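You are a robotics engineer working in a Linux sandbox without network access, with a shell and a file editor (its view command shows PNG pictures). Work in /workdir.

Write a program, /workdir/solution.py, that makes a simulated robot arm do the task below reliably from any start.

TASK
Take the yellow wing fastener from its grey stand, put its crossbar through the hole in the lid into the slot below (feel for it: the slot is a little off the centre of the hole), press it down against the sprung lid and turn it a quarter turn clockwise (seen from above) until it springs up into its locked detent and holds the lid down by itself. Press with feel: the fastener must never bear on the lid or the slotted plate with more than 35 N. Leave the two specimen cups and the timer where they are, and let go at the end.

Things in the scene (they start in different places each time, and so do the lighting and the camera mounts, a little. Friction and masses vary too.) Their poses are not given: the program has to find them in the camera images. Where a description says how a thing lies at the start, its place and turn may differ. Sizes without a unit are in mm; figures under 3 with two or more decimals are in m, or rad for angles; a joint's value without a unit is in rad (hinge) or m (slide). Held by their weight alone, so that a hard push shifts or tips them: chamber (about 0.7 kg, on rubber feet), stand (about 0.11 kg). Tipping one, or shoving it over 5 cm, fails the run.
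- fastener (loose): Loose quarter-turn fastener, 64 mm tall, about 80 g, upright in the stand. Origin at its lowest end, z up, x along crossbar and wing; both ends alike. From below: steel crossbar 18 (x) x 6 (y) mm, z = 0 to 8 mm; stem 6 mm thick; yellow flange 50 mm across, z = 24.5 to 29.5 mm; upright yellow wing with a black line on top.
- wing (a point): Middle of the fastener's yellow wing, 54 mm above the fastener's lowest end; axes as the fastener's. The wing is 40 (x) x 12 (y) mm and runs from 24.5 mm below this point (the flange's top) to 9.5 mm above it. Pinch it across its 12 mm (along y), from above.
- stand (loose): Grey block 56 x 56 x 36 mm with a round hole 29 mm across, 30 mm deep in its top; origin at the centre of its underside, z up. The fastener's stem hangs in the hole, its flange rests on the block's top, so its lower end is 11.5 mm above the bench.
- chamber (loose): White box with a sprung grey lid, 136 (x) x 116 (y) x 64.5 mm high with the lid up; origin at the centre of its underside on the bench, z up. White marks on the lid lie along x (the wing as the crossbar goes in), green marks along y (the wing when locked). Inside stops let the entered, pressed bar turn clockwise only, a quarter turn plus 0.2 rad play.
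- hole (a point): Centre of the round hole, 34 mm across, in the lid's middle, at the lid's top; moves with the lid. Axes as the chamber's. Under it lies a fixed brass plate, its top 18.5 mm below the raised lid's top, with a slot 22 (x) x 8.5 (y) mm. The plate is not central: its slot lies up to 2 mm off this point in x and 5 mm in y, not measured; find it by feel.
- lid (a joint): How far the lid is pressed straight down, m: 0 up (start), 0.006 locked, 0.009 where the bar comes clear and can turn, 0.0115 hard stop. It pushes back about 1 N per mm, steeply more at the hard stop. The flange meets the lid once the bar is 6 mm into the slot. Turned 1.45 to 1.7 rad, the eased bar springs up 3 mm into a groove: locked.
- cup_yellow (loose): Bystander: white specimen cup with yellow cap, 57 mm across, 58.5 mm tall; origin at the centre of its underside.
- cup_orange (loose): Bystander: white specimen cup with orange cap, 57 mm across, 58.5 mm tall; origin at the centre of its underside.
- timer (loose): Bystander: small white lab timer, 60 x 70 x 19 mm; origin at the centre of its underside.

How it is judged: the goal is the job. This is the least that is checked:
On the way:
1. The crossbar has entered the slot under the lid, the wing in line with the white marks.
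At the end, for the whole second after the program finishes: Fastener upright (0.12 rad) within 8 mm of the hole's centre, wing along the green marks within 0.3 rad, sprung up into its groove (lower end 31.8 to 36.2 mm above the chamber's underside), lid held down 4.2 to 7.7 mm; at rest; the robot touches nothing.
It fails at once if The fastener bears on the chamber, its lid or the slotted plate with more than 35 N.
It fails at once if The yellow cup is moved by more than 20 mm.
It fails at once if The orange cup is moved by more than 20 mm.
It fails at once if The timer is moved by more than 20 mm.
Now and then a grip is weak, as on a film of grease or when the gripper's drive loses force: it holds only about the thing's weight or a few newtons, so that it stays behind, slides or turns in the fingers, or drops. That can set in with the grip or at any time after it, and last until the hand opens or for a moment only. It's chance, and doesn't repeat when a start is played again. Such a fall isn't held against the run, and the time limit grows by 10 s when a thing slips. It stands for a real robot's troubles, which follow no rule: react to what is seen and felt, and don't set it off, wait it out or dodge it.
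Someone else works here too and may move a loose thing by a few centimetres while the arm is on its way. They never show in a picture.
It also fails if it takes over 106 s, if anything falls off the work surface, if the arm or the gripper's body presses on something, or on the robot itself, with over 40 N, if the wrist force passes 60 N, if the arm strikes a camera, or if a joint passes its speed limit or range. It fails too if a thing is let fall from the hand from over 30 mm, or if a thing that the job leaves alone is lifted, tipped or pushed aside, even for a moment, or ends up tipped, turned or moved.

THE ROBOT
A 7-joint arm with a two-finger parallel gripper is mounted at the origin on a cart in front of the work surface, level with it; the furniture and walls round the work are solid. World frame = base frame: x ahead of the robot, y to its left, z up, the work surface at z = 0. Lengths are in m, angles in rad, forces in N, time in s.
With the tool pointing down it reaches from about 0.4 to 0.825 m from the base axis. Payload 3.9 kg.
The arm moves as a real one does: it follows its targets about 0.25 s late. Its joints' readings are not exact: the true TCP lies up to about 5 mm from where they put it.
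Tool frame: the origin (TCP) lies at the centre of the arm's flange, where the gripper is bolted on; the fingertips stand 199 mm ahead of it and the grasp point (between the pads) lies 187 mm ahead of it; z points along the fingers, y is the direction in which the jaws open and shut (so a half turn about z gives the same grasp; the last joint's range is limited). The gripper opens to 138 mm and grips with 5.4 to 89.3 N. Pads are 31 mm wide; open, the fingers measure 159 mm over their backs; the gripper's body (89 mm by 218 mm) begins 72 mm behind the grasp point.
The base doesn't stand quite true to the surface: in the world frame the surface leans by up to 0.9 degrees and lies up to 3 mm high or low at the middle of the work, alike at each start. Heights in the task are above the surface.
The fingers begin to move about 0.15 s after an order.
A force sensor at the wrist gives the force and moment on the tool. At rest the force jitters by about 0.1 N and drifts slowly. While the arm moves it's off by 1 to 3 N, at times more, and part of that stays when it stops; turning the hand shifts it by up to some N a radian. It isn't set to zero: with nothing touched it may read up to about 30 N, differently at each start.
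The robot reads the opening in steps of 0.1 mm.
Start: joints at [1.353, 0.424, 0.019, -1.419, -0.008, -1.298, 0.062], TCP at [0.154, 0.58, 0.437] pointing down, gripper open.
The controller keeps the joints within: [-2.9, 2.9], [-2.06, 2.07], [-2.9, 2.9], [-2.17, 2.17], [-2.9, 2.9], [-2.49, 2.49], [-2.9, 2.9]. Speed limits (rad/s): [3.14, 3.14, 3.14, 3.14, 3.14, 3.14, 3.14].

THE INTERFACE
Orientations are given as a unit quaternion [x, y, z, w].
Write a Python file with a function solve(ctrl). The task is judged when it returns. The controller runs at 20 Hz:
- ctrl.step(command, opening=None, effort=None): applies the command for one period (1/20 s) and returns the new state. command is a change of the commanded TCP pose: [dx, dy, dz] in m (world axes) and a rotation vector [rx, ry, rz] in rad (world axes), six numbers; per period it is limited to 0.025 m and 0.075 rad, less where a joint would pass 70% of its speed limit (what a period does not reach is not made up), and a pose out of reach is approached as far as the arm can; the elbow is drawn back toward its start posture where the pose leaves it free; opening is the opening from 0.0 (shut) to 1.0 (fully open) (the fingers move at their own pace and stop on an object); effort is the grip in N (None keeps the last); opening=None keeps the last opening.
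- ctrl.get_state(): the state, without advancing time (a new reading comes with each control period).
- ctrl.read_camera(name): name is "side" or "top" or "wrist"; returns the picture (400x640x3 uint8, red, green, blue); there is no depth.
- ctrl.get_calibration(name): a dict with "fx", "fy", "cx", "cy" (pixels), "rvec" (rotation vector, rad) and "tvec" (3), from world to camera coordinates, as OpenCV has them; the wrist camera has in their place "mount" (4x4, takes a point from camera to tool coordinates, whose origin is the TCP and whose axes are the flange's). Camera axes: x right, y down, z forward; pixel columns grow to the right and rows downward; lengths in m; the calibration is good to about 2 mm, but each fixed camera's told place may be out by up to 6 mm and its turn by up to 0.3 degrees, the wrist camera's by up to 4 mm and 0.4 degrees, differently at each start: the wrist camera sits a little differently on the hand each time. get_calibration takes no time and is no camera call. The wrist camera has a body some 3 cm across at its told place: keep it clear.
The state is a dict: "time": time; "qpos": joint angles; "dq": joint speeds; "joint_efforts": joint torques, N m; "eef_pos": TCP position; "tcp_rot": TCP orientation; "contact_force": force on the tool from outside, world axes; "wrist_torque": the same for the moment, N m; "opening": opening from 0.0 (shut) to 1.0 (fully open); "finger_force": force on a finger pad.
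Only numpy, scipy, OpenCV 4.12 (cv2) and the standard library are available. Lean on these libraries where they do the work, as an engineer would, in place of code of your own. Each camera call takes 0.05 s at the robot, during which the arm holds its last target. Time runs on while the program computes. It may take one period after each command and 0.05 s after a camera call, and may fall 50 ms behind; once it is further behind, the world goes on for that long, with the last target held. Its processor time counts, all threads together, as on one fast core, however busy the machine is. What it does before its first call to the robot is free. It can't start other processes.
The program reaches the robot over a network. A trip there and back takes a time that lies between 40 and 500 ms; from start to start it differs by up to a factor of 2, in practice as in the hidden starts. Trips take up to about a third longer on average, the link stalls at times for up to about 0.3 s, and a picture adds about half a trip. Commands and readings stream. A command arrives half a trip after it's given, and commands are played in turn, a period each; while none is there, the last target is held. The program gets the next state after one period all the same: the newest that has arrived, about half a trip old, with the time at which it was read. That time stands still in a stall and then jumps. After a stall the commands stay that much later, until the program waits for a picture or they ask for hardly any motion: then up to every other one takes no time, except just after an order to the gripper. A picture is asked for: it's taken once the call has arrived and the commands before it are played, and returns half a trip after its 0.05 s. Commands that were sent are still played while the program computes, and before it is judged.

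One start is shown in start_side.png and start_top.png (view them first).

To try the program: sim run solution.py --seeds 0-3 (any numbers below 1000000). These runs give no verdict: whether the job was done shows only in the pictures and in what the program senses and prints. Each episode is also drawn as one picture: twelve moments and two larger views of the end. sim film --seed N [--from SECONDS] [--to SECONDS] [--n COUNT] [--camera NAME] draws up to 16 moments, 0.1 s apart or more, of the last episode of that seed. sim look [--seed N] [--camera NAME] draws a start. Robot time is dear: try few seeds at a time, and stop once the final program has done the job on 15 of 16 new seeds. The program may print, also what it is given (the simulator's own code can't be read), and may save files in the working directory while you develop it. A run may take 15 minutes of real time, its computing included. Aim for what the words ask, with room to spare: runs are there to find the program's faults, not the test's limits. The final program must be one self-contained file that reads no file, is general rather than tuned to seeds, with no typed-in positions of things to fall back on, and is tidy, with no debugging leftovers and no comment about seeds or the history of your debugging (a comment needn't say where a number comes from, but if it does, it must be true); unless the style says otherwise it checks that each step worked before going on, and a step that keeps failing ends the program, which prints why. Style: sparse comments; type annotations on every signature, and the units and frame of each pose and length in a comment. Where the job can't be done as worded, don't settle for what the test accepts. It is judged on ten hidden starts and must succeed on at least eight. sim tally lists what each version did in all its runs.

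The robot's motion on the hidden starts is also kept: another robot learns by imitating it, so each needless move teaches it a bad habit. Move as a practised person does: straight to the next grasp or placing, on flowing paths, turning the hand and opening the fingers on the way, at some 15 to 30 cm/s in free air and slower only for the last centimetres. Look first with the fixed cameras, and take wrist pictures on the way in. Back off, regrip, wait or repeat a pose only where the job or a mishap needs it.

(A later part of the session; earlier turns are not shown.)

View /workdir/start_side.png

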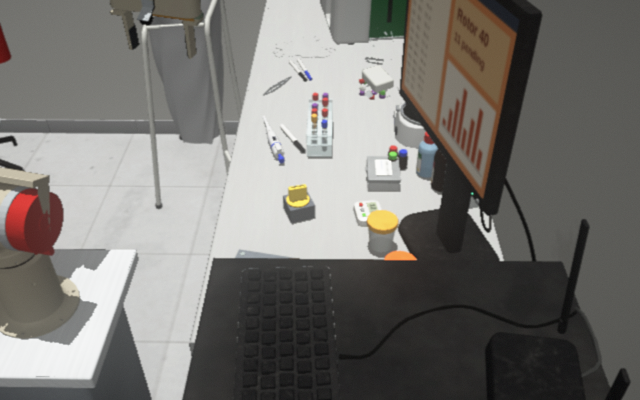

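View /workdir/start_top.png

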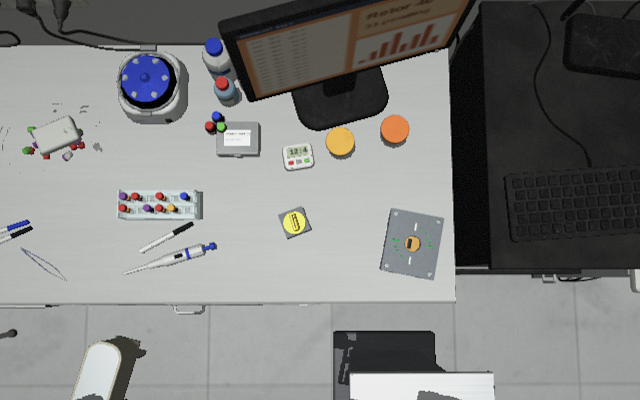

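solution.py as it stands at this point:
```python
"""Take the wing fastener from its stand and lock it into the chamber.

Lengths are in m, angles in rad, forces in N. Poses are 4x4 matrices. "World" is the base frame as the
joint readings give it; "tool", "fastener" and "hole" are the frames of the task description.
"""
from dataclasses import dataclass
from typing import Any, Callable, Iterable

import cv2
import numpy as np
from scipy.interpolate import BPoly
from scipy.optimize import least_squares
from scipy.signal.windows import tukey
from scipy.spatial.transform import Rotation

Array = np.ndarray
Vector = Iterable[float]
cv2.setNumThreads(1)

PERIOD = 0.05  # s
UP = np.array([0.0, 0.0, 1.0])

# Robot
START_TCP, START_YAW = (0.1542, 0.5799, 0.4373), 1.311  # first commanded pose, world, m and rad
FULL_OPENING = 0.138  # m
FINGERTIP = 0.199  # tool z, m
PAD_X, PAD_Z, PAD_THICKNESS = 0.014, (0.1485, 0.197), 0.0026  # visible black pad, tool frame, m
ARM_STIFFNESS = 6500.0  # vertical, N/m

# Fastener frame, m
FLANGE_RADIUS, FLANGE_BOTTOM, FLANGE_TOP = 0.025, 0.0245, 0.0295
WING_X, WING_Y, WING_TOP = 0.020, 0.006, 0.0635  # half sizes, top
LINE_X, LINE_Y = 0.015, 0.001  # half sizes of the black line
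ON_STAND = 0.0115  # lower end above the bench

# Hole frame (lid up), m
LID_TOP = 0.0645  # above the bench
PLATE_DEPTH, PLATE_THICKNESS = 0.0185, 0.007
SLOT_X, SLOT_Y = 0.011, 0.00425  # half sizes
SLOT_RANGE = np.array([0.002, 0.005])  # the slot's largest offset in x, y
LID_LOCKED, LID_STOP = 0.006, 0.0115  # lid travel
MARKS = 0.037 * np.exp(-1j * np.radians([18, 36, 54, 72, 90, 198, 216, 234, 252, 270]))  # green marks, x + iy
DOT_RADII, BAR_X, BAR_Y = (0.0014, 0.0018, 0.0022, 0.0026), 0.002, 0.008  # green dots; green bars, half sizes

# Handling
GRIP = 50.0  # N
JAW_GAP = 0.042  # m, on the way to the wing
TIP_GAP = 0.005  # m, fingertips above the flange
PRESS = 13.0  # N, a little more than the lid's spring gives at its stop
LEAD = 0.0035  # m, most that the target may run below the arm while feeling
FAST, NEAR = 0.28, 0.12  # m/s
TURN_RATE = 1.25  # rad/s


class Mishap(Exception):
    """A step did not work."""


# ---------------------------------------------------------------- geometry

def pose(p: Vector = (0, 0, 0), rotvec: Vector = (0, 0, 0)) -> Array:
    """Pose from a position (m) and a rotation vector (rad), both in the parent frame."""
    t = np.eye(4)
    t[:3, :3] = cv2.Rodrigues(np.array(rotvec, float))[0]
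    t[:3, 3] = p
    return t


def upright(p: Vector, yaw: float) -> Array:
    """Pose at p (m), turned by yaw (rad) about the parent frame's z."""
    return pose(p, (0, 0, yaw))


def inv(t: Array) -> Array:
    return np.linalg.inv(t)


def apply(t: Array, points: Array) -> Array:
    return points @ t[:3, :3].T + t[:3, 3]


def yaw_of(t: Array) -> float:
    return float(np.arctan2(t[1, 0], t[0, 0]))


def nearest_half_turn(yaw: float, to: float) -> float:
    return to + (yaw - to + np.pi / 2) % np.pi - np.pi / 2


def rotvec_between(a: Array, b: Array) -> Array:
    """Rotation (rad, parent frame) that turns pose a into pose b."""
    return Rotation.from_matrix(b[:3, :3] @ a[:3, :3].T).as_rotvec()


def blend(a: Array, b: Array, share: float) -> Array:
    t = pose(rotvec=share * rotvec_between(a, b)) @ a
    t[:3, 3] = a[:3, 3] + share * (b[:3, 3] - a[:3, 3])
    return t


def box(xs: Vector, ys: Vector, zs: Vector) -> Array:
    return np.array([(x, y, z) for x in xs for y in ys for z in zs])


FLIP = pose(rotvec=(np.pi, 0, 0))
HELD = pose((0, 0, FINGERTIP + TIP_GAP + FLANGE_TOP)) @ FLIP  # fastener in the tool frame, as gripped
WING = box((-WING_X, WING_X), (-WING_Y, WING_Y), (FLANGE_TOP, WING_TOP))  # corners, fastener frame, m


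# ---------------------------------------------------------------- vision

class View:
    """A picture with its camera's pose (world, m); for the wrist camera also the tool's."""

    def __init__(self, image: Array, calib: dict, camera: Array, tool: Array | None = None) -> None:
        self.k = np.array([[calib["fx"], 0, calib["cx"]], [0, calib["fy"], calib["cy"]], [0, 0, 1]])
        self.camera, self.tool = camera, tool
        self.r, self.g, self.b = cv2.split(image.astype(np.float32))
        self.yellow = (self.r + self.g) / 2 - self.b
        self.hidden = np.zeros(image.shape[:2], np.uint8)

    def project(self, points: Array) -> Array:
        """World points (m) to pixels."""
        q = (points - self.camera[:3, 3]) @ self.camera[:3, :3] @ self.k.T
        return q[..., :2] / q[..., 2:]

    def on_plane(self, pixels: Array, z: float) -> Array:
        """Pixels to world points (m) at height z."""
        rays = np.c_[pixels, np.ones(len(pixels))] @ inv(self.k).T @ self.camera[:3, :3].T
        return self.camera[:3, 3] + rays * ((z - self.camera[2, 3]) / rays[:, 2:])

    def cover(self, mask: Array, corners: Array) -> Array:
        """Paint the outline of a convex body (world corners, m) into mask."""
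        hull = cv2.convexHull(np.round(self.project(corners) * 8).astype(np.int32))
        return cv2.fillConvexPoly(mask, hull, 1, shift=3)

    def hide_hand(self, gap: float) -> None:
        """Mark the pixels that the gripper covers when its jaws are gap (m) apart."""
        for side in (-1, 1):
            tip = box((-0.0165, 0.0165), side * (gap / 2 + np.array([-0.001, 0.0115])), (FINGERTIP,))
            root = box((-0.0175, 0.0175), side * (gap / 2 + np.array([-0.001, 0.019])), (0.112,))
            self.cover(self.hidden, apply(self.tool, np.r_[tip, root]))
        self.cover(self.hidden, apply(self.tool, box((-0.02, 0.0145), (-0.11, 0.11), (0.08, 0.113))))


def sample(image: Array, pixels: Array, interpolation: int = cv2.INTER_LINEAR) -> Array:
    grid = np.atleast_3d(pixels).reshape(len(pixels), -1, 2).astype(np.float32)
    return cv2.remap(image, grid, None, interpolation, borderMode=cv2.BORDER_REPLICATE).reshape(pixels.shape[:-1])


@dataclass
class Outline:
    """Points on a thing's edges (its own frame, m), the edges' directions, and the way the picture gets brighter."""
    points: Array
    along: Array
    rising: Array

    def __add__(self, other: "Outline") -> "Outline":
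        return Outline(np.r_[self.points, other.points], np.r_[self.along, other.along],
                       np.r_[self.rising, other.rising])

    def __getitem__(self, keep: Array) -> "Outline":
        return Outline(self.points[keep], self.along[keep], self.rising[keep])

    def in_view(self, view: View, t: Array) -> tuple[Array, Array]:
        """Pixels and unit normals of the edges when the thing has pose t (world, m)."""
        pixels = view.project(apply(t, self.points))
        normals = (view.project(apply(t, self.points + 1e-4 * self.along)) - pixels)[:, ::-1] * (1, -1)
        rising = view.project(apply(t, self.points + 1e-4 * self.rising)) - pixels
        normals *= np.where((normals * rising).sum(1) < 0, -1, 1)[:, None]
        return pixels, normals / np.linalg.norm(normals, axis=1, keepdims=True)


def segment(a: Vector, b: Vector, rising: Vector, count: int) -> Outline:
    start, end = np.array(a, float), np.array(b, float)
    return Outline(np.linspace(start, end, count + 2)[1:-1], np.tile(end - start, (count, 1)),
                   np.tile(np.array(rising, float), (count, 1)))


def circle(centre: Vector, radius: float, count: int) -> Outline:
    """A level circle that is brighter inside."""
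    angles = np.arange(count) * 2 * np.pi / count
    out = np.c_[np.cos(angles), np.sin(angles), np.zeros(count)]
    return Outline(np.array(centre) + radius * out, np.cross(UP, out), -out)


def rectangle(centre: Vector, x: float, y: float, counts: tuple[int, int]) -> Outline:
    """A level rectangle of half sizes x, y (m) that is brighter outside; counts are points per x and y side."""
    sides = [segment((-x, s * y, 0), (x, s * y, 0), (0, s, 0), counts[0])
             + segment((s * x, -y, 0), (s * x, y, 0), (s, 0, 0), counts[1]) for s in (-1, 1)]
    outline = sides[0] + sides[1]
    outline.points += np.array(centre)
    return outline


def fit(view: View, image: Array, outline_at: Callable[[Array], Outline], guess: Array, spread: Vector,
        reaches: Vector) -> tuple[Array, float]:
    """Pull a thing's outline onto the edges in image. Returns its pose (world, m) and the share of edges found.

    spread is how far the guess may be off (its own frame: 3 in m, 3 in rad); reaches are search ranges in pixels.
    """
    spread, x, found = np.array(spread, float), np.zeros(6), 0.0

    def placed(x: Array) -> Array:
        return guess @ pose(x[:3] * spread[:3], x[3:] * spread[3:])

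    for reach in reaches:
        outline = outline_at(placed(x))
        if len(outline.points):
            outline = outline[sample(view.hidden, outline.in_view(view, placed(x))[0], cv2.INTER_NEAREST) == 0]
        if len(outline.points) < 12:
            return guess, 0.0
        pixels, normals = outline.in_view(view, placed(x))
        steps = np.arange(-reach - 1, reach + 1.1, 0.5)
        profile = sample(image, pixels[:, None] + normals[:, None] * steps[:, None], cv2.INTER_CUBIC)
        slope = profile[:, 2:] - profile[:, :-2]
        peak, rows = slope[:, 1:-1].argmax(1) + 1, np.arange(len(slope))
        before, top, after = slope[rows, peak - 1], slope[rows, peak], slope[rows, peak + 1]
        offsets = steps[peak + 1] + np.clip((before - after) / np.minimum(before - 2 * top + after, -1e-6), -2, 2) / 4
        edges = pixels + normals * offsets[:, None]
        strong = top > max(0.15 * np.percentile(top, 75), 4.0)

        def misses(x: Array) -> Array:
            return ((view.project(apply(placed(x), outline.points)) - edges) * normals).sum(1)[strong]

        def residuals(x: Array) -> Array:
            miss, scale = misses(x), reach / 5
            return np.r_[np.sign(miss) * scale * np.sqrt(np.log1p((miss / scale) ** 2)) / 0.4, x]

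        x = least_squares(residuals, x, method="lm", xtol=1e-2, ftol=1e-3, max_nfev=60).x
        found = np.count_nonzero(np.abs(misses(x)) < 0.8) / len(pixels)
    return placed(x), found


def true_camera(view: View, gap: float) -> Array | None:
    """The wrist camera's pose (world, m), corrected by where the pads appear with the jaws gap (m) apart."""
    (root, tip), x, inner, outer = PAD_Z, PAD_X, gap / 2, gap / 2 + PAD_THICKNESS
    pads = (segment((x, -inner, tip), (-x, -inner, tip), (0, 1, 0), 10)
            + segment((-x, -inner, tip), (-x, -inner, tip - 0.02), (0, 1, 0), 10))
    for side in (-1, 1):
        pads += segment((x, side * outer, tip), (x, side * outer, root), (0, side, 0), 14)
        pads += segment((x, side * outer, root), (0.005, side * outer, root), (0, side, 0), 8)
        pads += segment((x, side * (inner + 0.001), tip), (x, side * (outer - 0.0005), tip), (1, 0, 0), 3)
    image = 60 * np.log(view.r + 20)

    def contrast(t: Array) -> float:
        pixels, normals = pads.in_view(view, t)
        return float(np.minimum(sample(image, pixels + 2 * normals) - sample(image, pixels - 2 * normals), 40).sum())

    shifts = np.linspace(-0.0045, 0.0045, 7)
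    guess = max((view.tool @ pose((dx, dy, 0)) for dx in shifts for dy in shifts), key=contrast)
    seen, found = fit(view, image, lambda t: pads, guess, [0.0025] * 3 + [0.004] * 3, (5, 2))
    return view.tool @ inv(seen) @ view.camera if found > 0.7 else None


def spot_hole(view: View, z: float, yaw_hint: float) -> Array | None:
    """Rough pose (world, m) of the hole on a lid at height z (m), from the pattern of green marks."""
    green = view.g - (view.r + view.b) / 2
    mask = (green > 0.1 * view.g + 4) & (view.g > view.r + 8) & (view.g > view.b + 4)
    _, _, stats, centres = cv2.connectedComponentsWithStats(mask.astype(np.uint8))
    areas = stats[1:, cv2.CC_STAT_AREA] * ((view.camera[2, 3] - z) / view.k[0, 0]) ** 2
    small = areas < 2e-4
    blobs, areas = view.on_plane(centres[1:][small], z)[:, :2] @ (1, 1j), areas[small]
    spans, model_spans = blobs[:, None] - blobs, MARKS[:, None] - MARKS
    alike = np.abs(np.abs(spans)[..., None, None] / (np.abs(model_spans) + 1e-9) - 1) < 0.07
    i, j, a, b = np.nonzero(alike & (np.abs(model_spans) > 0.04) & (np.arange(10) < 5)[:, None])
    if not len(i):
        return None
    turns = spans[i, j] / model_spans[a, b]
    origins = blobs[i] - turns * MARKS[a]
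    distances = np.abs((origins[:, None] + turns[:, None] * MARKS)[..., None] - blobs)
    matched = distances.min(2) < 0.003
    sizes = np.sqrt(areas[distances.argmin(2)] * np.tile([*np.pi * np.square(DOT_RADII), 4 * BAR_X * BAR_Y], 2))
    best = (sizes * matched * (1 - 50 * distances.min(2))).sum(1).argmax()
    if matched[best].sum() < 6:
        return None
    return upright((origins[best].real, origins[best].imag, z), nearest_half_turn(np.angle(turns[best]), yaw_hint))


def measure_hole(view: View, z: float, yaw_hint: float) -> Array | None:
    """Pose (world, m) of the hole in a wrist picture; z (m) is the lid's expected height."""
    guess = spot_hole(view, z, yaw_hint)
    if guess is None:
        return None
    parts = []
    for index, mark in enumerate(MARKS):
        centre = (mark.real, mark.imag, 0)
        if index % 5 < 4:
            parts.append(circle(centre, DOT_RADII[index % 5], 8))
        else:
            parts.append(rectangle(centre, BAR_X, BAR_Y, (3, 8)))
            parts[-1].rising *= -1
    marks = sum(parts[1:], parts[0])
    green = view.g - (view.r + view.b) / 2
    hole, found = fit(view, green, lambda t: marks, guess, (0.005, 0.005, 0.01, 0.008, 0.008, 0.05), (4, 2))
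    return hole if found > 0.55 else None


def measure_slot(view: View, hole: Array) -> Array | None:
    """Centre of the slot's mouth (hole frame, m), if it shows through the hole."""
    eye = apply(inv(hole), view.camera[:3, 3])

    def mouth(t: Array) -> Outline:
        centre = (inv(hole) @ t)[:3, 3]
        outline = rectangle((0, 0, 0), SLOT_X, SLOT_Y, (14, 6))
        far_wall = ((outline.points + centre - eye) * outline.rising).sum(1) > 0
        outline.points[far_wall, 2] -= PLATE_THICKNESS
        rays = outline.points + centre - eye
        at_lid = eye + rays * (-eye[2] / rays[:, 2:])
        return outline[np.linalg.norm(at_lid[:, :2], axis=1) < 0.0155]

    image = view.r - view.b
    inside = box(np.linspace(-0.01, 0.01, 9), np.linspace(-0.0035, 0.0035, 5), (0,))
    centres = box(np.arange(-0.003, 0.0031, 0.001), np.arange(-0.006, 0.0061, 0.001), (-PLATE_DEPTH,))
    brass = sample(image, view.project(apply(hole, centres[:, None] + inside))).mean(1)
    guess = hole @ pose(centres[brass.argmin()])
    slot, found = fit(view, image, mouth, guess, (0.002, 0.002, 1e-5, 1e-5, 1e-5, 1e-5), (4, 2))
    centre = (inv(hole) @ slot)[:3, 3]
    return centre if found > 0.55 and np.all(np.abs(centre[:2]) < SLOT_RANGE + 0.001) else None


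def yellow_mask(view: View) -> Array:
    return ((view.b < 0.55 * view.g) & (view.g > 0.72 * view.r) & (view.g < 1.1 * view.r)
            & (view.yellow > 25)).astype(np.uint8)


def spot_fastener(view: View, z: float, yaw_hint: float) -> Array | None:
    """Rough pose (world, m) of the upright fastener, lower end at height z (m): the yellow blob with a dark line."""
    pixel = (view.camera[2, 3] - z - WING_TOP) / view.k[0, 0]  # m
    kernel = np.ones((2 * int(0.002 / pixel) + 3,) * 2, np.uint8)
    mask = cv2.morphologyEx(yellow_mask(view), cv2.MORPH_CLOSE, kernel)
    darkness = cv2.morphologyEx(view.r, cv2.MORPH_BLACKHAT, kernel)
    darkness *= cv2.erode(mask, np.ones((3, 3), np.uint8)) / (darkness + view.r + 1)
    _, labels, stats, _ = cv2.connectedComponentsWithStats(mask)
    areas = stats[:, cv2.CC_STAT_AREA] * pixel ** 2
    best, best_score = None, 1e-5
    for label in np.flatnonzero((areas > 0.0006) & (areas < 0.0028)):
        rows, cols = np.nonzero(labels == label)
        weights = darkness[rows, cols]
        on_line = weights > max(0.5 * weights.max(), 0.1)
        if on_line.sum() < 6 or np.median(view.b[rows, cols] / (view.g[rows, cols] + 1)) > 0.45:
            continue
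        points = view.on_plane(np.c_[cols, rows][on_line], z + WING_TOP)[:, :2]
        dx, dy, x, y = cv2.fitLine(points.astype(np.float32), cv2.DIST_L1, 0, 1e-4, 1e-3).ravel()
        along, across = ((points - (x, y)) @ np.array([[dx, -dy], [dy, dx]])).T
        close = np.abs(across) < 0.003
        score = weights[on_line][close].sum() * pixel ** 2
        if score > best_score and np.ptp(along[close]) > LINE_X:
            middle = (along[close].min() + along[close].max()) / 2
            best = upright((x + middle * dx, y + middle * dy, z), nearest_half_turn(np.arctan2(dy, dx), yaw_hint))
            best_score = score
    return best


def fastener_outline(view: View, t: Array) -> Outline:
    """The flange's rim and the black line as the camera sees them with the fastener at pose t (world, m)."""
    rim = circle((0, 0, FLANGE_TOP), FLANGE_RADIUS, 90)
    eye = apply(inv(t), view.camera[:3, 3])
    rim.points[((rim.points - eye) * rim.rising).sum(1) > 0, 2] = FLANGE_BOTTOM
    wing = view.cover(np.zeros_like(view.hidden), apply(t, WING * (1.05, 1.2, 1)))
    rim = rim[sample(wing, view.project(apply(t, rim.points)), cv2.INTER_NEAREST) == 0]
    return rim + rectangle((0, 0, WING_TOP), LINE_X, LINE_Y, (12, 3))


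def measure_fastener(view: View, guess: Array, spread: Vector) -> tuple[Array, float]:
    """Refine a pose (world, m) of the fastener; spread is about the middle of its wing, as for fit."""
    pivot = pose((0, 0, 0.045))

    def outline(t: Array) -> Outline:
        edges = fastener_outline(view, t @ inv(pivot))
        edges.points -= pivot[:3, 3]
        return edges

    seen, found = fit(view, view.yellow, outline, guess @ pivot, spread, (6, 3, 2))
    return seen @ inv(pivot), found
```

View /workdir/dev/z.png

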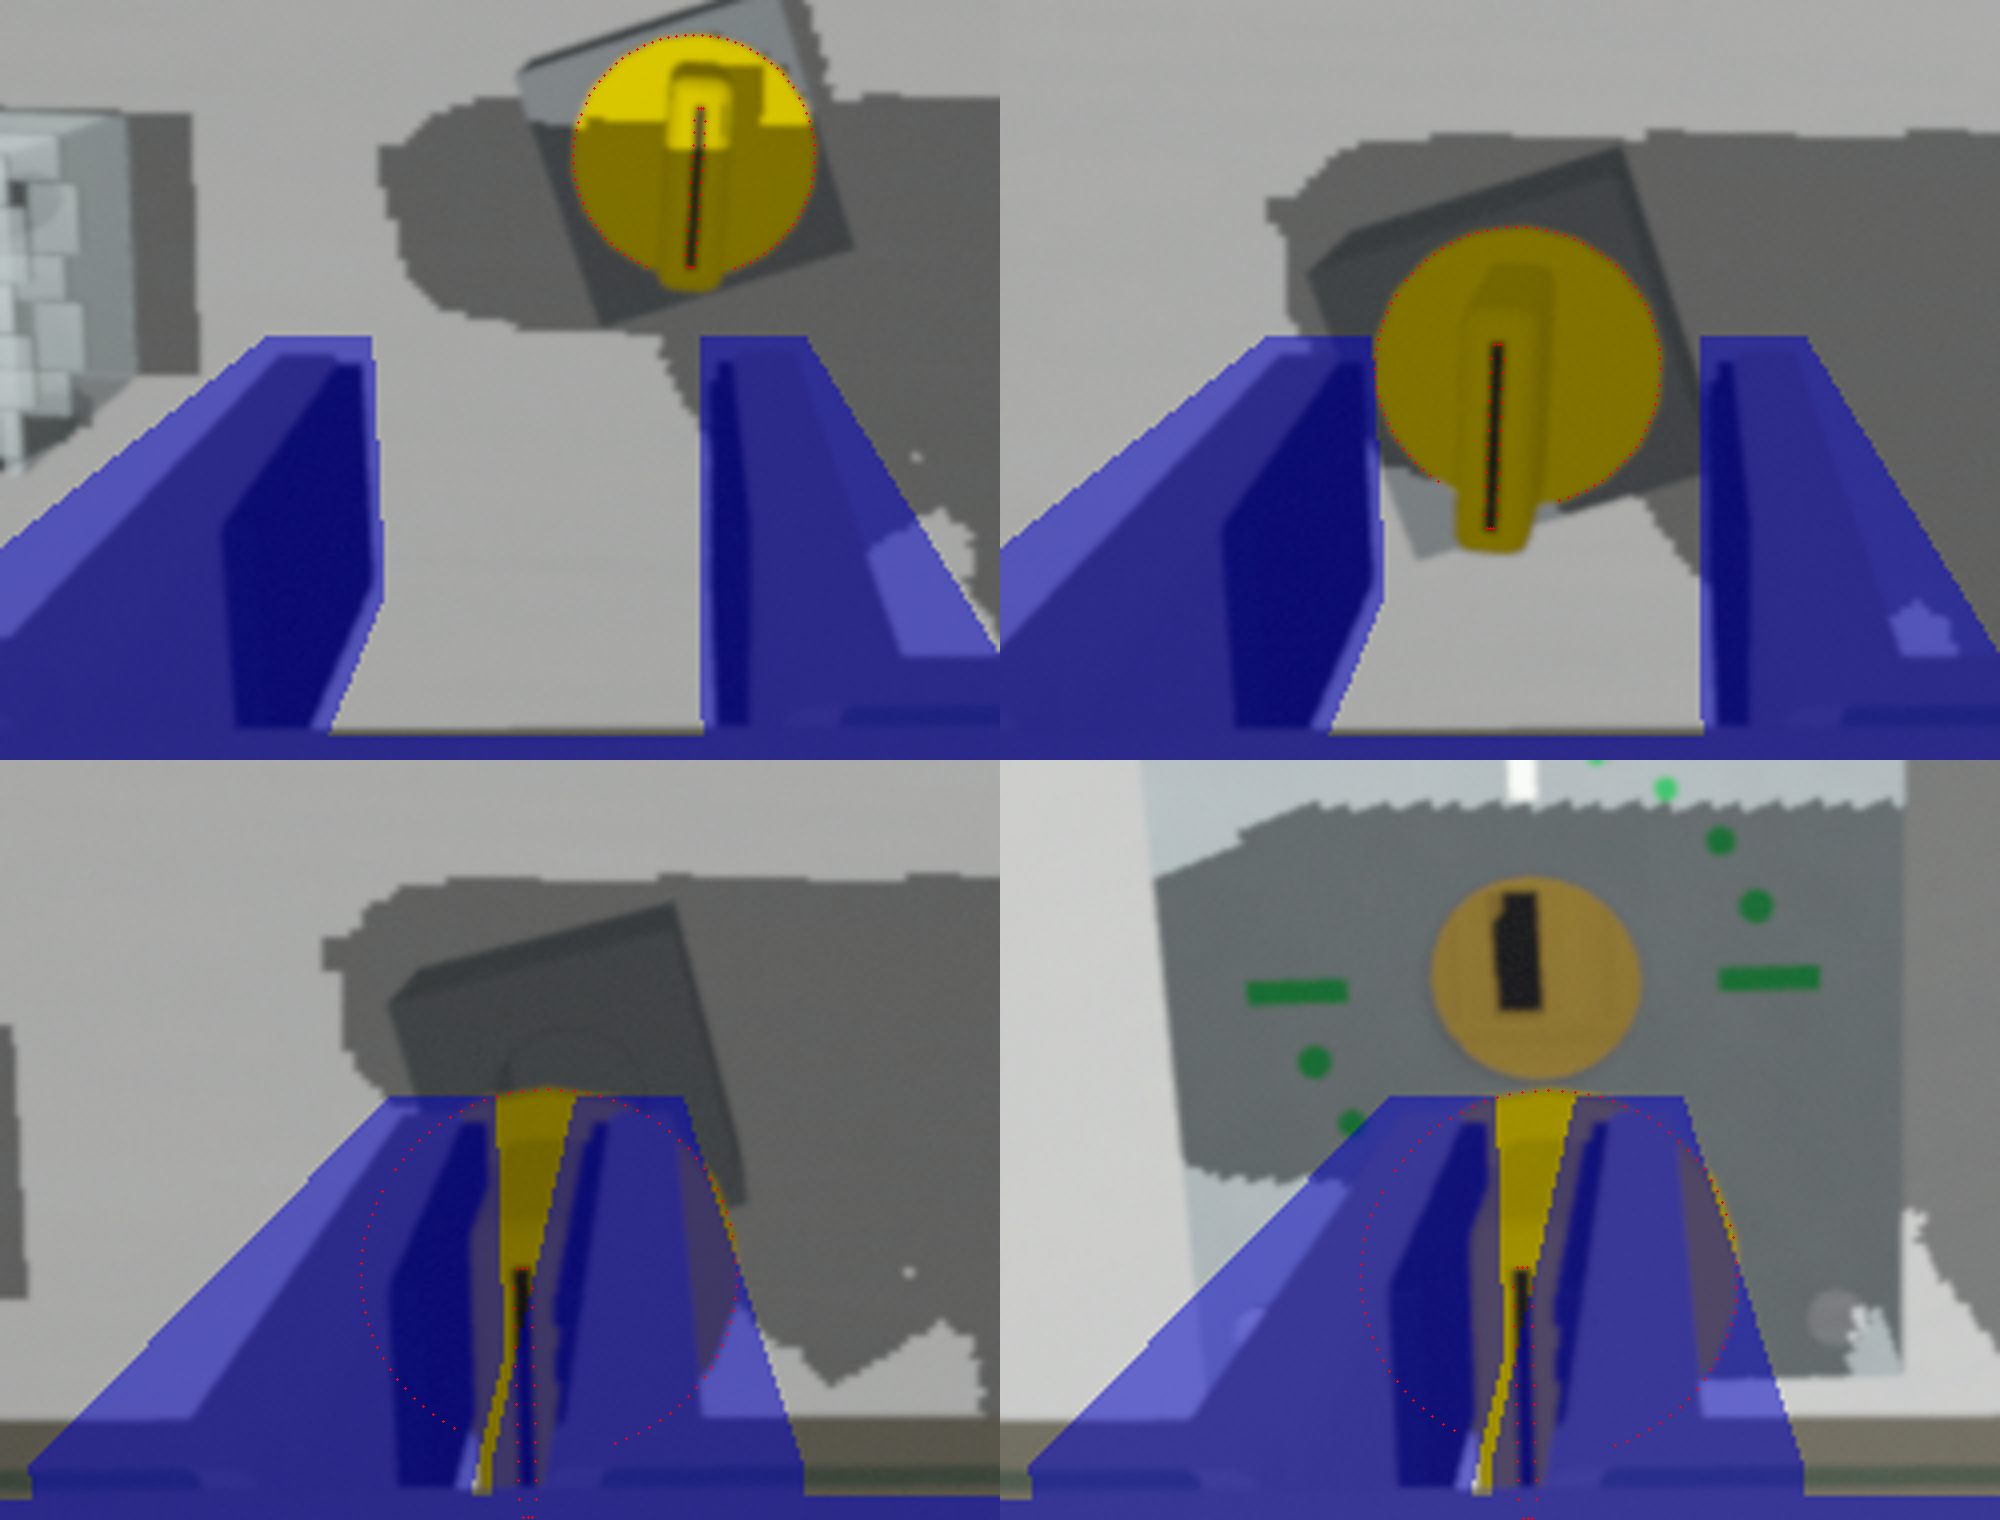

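```bash
cd /workdir; cat > dev/t2.py <<'E'
import sys,pickle,time;sys.path.insert(0,'.')
import solution as S
from solution import *
np.set_printoptions(precision=2,suppress=True,linewidth=160)
def T(s): return pose(s['eef_pos'],Rotation.from_quat(s['tcp_rot']).as_rotvec())
cal,log,pics=pickle.load(open('dev/p1.pkl','rb'));c=cal['top'];w=cal['wrist']
t=T(pics[4][3]);mount=inv(t)@true_camera(View(pics[4][2],w,t@w['mount'],t),.0414)
V=[];M=[]
for p in pics[4:7]:
    t=T(p[3]);v=View(p[2],w,t@mount,t);v.hide_hand(.0414);F,fo=measure_fastener(v,spot_fastener(v,ON_STAND,0),(.005,.005,.01,.01,.01,.1))
    o=fastener_outline(v,F);px,n=o.in_view(v,F);k=sample(v.hidden,px,0)==0;o=o[k];px=px[k];n=n[k]
    s=np.arange(-2.5,2.6,.1);pr=sample(v.yellow,px[:,None]+n[:,None]*s[:,None],cv2.INTER_CUBIC)
    d=np.gradient(cv2.blur(pr,(9,1)),axis=1);off=s[d.argmax(1)];V.append((v,o,px+n*off[:,None],n))
    line=o.points[:,2]>.05;print(off[~line].round(1));print(off[line].round(1))
def res(x):
    r=[]
    for i,(v,o,e,n) in enumerate(V):
        P=o.points.copy();line=P[:,2]>.05;P[~line,:2]*=x[6]/.025;P[line,0]*=x[7]/.015;P[line,1]*=x[8]/.001;P[P[:,2]==FLANGE_BOTTOM,2]+=x[9];P[o.points[:,2]==FLANGE_TOP,2]-=x[9];P[line,2]+=x[10]
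        r.append(((v.project(apply(pose(x[:3]+np.r_[x[11+2*i:13+2*i],0],x[3:6]),P))-e)*n).sum(1))
    return np.r_[np.concatenate(r),x[11:]*1000,(x[3:5]-[-.006,.001])*100,x[10]*500]
s=least_squares(res,[.549,.3729,.012,0,0,-.02,.025,.015,.001,0,0]+[0]*6,x_scale=1e-3,loss='soft_l1',f_scale=.3);print(s.x*1e3,s.fun.std())
def bp(u,v,ax,val):
    M=mount;r=M[:3,:3]@np.linalg.inv(V[0][0].k)@[u,v,1];return 1e3*(M[:3,3]+r*(val-M[ax,3])/r[ax])
z=lambda x,y:(190+(x+.5)/5-.5,170+(y-800+.5)/5-.5)
print(bp(*z(302,1095),2,.198),bp(*z(638,1095),2,.198),bp(*z(40,1472),0,.0155),bp(*z(677,1470),0,.0155),bp(*z(497,1480),0,.0155),bp(*z(470,1555),0,.0155))
ims=[pics[0][2][170:220,235:285,::-1]]+[cv2.imread(f)[v-25:v+25,u-25:u+25] for f,u,v in[('pics/look_1.png',295,202),('pics/look_2.png',258,225),('pics/look_3.png',281,227),('start_top.png',294,222)]]
cv2.imwrite('dev/z.png',cv2.resize(np.hstack(ims),None,fx=7,fy=7,interpolation=0))
for i in ims: print(i[25,12:38,::-1].T)
print(pics[0][2][165,326],pics[0][2][146,362],pics[0][2][198,404])
E
python3 dev/t2.py
```

View /workdir/dev/z.png

```text
[-0.2  0.   0.3  0.1  0.1  0.  -0.2  0.1 -0.1  0.1 -0.1 -0.2 -0.2  0.2  0.  -0.7 -0.2 -0.2 -0.1  0.   0.1  0.1 -0.4  0.   0.2  0.5  0.3 -0.6  0.2  0.5  0.3
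  0.4 -0.3  0.1  0.8 -0.1 -0.1  0.   0.2  0.1 -0.2  0.2  0.1  0.3  0.1 -0.4 -0.2  0.2  0.2  0.  -0.4 -0.3  0.  -0.1 -0.1 -0.5  0.1  0.3  0.   0.  -0.1  0.
  0.3  0.2  0.2 -0.3 -0.2  0.1  0.3 -0.1 -0.1 -0.1  0.3  0.2  0.2]
[-0.2 -0.3 -0.3 -0.2 -0.4 -0.3 -0.4 -0.3 -0.3 -0.3 -0.4 -0.4  0.8  0.8  0.7 -0.2 -0.4 -0.2  0.1 -0.1 -0.4 -0.5 -0.3 -0.5 -0.4 -0.1 -0.2  0.3  0.5  0.2]
[-0.3 -0.1  0.   0.1  0.1 -0.2  0.   0.   0.2 -0.1 -0.2  0.1  0.2  0.  -0.6  0.6  0.2 -0.1  0.2  0.4 -0.2 -0.1  0.1  0.3  0.2 -0.2  0.1  0.   0.4  0.2 -0.2
 -0.2  0.3  0.3  0.1 -0.3 -0.2  0.   0.1 -0.4 -0.4 -0.2  0.3  0.2 -0.1  0.   0.1  0.1  0.1  0.1 -0.2  0.2  0.1  0.5  0.1 -0.1  0.1  0.1  0.2  0.1]
[-0.5 -0.2 -0.1 -0.6 -0.4 -0.5 -0.6 -0.2 -0.3 -0.2 -0.4 -0.3  0.7  0.8  0.8 -0.4 -0.3 -0.4 -0.4 -0.1 -0.1 -0.6  0.  -0.6 -0.4 -0.4 -0.3  0.1  0.4  0.2]
[-0.2  0.1  0.   0.3  0.1 -0.2  0.1  0.  -0.3  0.1 -0.5  0.2  0.4  0.1  0.3 -0.4  0.   0.2  0.2 -0.4 -0.1  0.1  0.2  0.  -0.1 -0.3 -0.5  0.   0.2 -0.2 -0.2
  0.1 -0.1  0.2 -0.3 -0.2 -0.1  0.   0.   0.  -0.5 -0.1  0.5  0.4 -0.1 -0.2  0.2  0.2  0.4  0. ]
[ 0.2 -0.3 -0.4 -0.5 -0.4 -0.2 -0.3 -0.1 -0.2 -0.3 -0.3 -0.2  2.  -0.2 -0.6 -0.2 -0.3 -0.1 -0.5 -0.2 -0.2 -0.1 -0.3 -0.3  0.1  0.   0. ]
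[551.79 372.22  15.45 -12.27   3.24 -17.61  24.18  14.75   0.81   0.55  -0.81  -0.17   0.05  -0.05   0.01   0.27  -0.06] 0.2522298521205283
[ 14.58 -15.96 198.  ] [ 14.53  16.11 198.  ] [ 15.5  -17.84 122.52] [ 15.5   18.75 122.56] [ 15.5    8.48 121.44] [ 15.5    7.66 113.38]
[[119 241 240 237 237 236 238 213 226 244 101 231 220 120 102 119 118 112 235 238 237 238 247 144 105  76]
 [124 226 223 221 221 220 223 189 204 229  90 207 193 108  89 106 105  98 215 223 221 222 230 127 108  78]
 [130 112 104 105 105 104 106  87  91 107  51  97  89  46  38  48  46  44 101 105 105 106 109  61 107  77]]
[[118 121 151 231 234 232 233 238 159 110 211 227  97 230 235 135 227 234 233 233 231 232 233 237 184 130]
 [120 122 138 215 221 219 222 226 140  94 180 202  88 216 216 116 211 222 220 221 220 221 222 225 168 129]
 [116 124  78  96  99  99 102 103  63  42  80  91  47  99  97  49  96 102 101 103 101 102 102 102  85 118]]
[[153 137 215 237 236 235 236 236 236 231 243 139 188 212 130  75 123 130 127 126 126 127 123 202 125  56]
 [155 139 200 221 219 219 218 220 219 211 238 133 164 183 112  65 107 112 110 109 110 110 107 174 111  56]
 [148 140 114 104 102 102 103 103 102  94 118  72  79  83  48  26  48  50  48  48  48  50  48  79  55  49]]
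[[164 150 237 238 236 235 236 238 229 190 233 110 213 218 119  65 235 239 237 237 237 237 239 245 172 157]
 [164 150 217 216 216 215 217 218 203 160 202  96 187 187 100  53 208 221 219 218 218 218 219 229 157 156]
 [166 161 124 109 112 111 112 113 105  74  99  70 101  92  43  22 108 116 114 114 114 113 115 120 110 158]]
[[135 122 222 240 239 239 239 239 240 240 218 242 175 149 239 197 123 193 239 241 239 238 240 246 151 128]
 [139 126 225 241 240 240 240 240 241 242 202 240 176 148 229 176 107 191 240 242 240 239 241 248 145 129]
 [145 138 117 123 126 127 126 127 127 127  91 121  94  85 108  77  47  91 123 129 127 124 126 129  65 135]]
[227 180  88] [221 130  74] [209 173 101]
```

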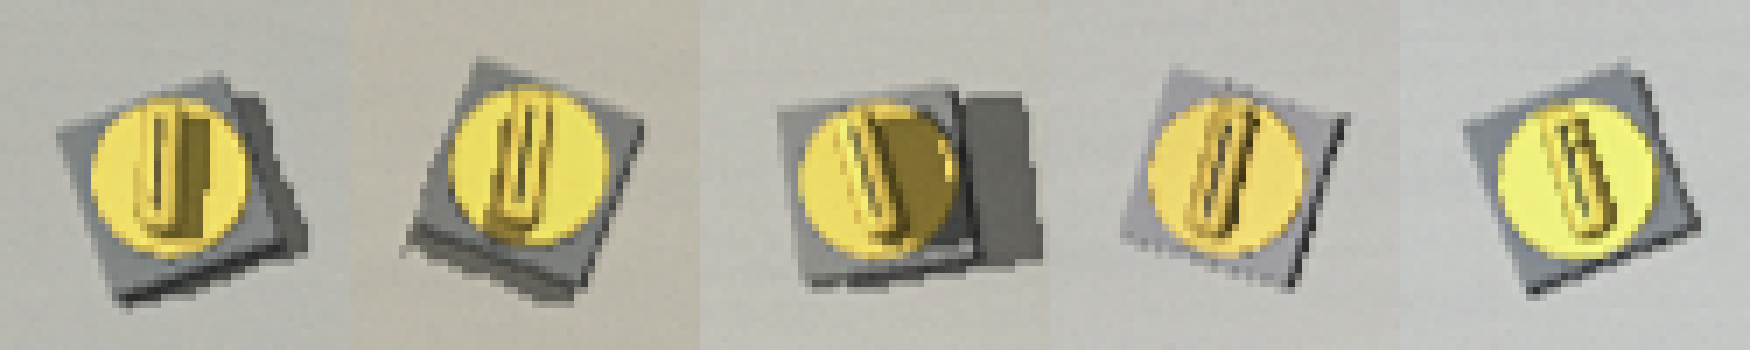

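```bash
cd /workdir; python3 - <<'E'
s=open('solution.py').read()
def rep(a,b):
    global s
    assert a in s,a
    s=s.replace(a,b)
rep('''            tip = box((-0.0165, 0.0165), side * (gap / 2 + np.array([-0.001, 0.0115])), (FINGERTIP,))
            root = box((-0.0175, 0.0175), side * (gap / 2 + np.array([-0.001, 0.019])), (0.112,))
            self.cover(self.hidden, apply(self.tool, np.r_[tip, root]))
        self.cover(self.hidden, apply(self.tool, box((-0.02, 0.0145), (-0.11, 0.11), (0.08, 0.113))))
''','''            for part in FINGER_PARTS:
                self.cover(self.hidden, apply(self.tool, (part + (0, gap / 2, 0)) * (1, side, 1)))
        self.cover(self.hidden, apply(self.tool, PALM))
''')
rep('''# corners, fastener frame, m
''','''# corners, fastener frame, m
PALM = box((-0.02, 0.0165), (-0.11, 0.11), (0.08, 0.113))  # corners, tool frame, m
FINGER_PARTS = (  # pad, blade and foot: corners in the tool frame with the jaws shut, m
    box((-0.015, 0.015), (0, 0.003), PAD_Z),
    np.r_[box((-0.0155, 0.0155), (0.002, 0.011), (FINGERTIP,)), box((-0.016, 0.016), (0.002, 0.0135), (0.121,))],
    box((-0.016, 0.016), (0.002, 0.07), (0.11, 0.123)))
''')
rep('''LINE_X, LINE_Y = 0.015, 0.001  # half sizes of the black line''','''RIM_RADIUS, RIM_Z = 0.0243, (0.025, 0.029)  # the flange's outline as it shows in pictures
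LINE_X, LINE_Y = 0.0148, 0.0008  # half sizes of the black line''')
rep("circle((0, 0, FLANGE_TOP), FLANGE_RADIUS, 90)","circle((0, 0, RIM_Z[1]), RIM_RADIUS, 90)")
rep("> 0, 2] = FLANGE_BOTTOM","> 0, 2] = RIM_Z[0]")
a=s.index('def yellow_mask');b=s.index('def fastener_outline')
s=s[:a]+'''def yellow_blobs(view: View, z: float) -> list[Array]:
    """Masks of the yellow patches that could be the fastener at about height z (m), purest yellow first."""
    pixel = (view.camera[2, 3] - z) / view.k[0, 0]  # m
    mask = (view.b < 0.7 * view.g) & (view.g > 0.72 * view.r) & (view.g < 1.1 * view.r) & (view.yellow > 25)
    mask = cv2.morphologyEx(mask.astype(np.uint8), cv2.MORPH_CLOSE, np.ones((2 * int(0.002 / pixel) + 3,) * 2))
    _, labels, stats, _ = cv2.connectedComponentsWithStats(mask)
    areas = stats[:, cv2.CC_STAT_AREA] * pixel ** 2
    blobs = [labels == label for label in np.flatnonzero((areas > 0.0006) & (areas < 0.0028))]
    return sorted(blobs, key=lambda blob: -np.median((view.g[blob] - 0.3 * view.b[blob]) / (view.r[blob] + 1)))


def spot_fastener(view: View, z: float, yaw_hint: float) -> Array | None:
    """Rough pose (world, m) of the upright fastener, lower end at height z (m): the yellow blob with a dark line."""
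    pixel = (view.camera[2, 3] - z - WING_TOP) / view.k[0, 0]  # m
    groove = cv2.morphologyEx(view.r, cv2.MORPH_BLACKHAT, np.ones((2 * int(0.0015 / pixel) + 3,) * 2))
    yaws = yaw_hint + np.radians(np.arange(-90, 90, 3))
    lines = np.c_[np.cos(yaws), np.sin(yaws), 0 * yaws][:, None] * np.linspace(-LINE_X, LINE_X, 15)[:, None]
    for blob in yellow_blobs(view, z + WING_TOP):
        darkness = groove / (groove + view.r + 1) * cv2.erode(blob.astype(np.uint8), np.ones((3, 3)))
        rows, cols = np.nonzero(darkness > max(0.5 * darkness.max(), 0.1))
        if len(rows) < 6:
            continue
        centres = view.on_plane(np.c_[cols, rows][::len(rows) // 80 + 1], z + WING_TOP)
        scores = sample(darkness, view.project(centres[:, None, None] + lines)).mean(2)
        i, j = np.unravel_index(scores.argmax(), scores.shape)
        if scores[i, j] > 0.15:
            return upright(centres[i] - WING_TOP * UP, yaws[j])
    return None


'''+s[b:]
open('solution.py','w').write(s)
E
python3 dev/t1.py | grep -v -e '^cal' | awk 'NR<42 || /spot_hole/ || /^\[/'
```

View /workdir/dev/z.png

```text
startcmd [0.15 0.58 0.44] 1.322568454282486 [array([ -6.88, -10.13, -11.18]), array([ -6.81, -10.67, -12.15]), array([ -6.96, -10.48, -12.14]), array([ -7.79, -10.25, -10.76]), array([ -7.38,  -9.75, -12.15]), array([ -9.55,  -6.77, -13.94])]
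   [spot_hole 17 ms]    [spot_fastener 13 ms] [ 550.33   57.88   64.5     0.      0.   -340.8 ] [555.94 370.7   11.5    0.     0.     0.  ]
f_moving
   [true_camera 37 ms] [ 1.31 -2.55  1.55 -7.8   3.41  0.05] [ -18.36   27.11  190.38 1000.  ]
   [spot_fastener 16 ms] [559.78 372.48  11.5    0.     0.   -52.36]
   [measure_fastener 33 ms] [554.7  372.22  13.92 -10.18   5.77 -36.25] 1.0 held [  23.99  -23.18 -127.35   -3.98   15.33  -95.96]
f_far
   [true_camera 47 ms] [ 1.27 -2.54  1.61 -7.72  3.7   0.62] [ -18.35   27.14  190.33 1000.  ]
   [spot_fastener 18 ms] [547.58 373.91  11.5    0.     0.     0.  ]
   [measure_fastener 38 ms] [551.73 373.04  14.34 -12.71   4.33 -19.65] 1.0 held [  15.36  -20.44 -124.04   -3.34   12.94  -64.65]
f125
   [true_camera 48 ms] [ 1.76 -2.39  1.44 -6.94  1.19 -0.83] [ -18.35   27.09  190.5  1000.  ]
   [spot_fastener 16 ms] [550.94 373.29  11.5    0.     0.     0.  ]
   [measure_fastener 24 ms] [551.27 372.32  13.91 -10.89   6.16 -19.58] 1.0 held [-12.11  10.3  -69.64  -2.39  15.09 -65.02]
f100
   [true_camera 46 ms] [ 1.63 -2.31  1.36 -6.33  1.88 -0.35] [ -18.31   27.08  190.57 1000.  ]
   [spot_fastener 18 ms] [551.32 373.25  11.5    0.     0.     0.  ]
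   [measure_fastener 30 ms] [551.33 372.28  14.01 -12.12   6.6  -18.91] 1.0 held [-12.22  10.21 -45.36  -4.36  16.57 -63.47]
f60
   [true_camera 44 ms] [ 1.52 -2.34  1.46 -6.41  2.39  1.89] [ -18.29   27.09  190.47 1000.  ]
   [spot_fastener 15 ms] [555.09 373.39  11.5    0.     0.     0.  ]
   [measure_fastener 31 ms] [551.5  372.27  14.18 -11.85   7.91 -17.94] 1.0 held [-11.7    9.84  -5.41  -4.26  18.12 -62.49]
closed
   [measure_fastener 38 ms] [-11.52  -0.28  -4.56   1.71  22.47   0.71] 1.0
   [measure_hole 60 ms] None
lifted
   [measure_fastener 42 ms] [-11.34  -0.17  -6.02   0.89   5.42   0.24] 0.9615384615384616
h50
   [measure_fastener 38 ms] [-12.05  -0.1   -7.1   -0.1   12.87  -0.22] 1.0
   [measure_hole 41 ms] [ 547.67   61.74   69.78   -2.66    1.39 -332.22]
   [measure_slot 28 ms] [  0.79   4.72 -18.5 ]
h30
   [measure_fastener 44 ms] [-11.85  -0.19  -5.18   1.91  23.97   0.34] 1.0
   [measure_hole 26 ms] [ 547.76   61.62   69.6    -4.72    0.83 -333.34]
   [measure_slot 22 ms] [  1.2    4.73 -18.5 ]
h0
   [measure_fastener 55 ms] [-11.33  -0.07  -4.5    4.64  20.72   0.12] 1.0
   [measure_hole 64 ms] [ 547.53   61.52   69.3    -7.29    1.31 -333.42]
   [measure_slot 16 ms] None
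press
   [measure_fastener 49 ms] [-12.03  -0.26  -5.06   0.31  26.75  -0.03] 1.0
   [spot_hole 8 ms]    [spot_fastener 21 ms] [477.75  48.59  64.5    0.     0.   317.05] [ 509.52  273.67   11.5     0.      0.   -157.08]
[477.71  48.44  64.5    0.     0.   314.83] [ 509.52  273.67   11.5     0.      0.   -157.08]
[ 465.43  108.02   64.5     0.      0.   -277.28] [457.44 346.64  11.5    0.     0.   261.8 ]
[418.46  41.54  64.5    0.     0.    52.14] [ 454.42  297.84   11.5     0.      0.   -209.44]
```

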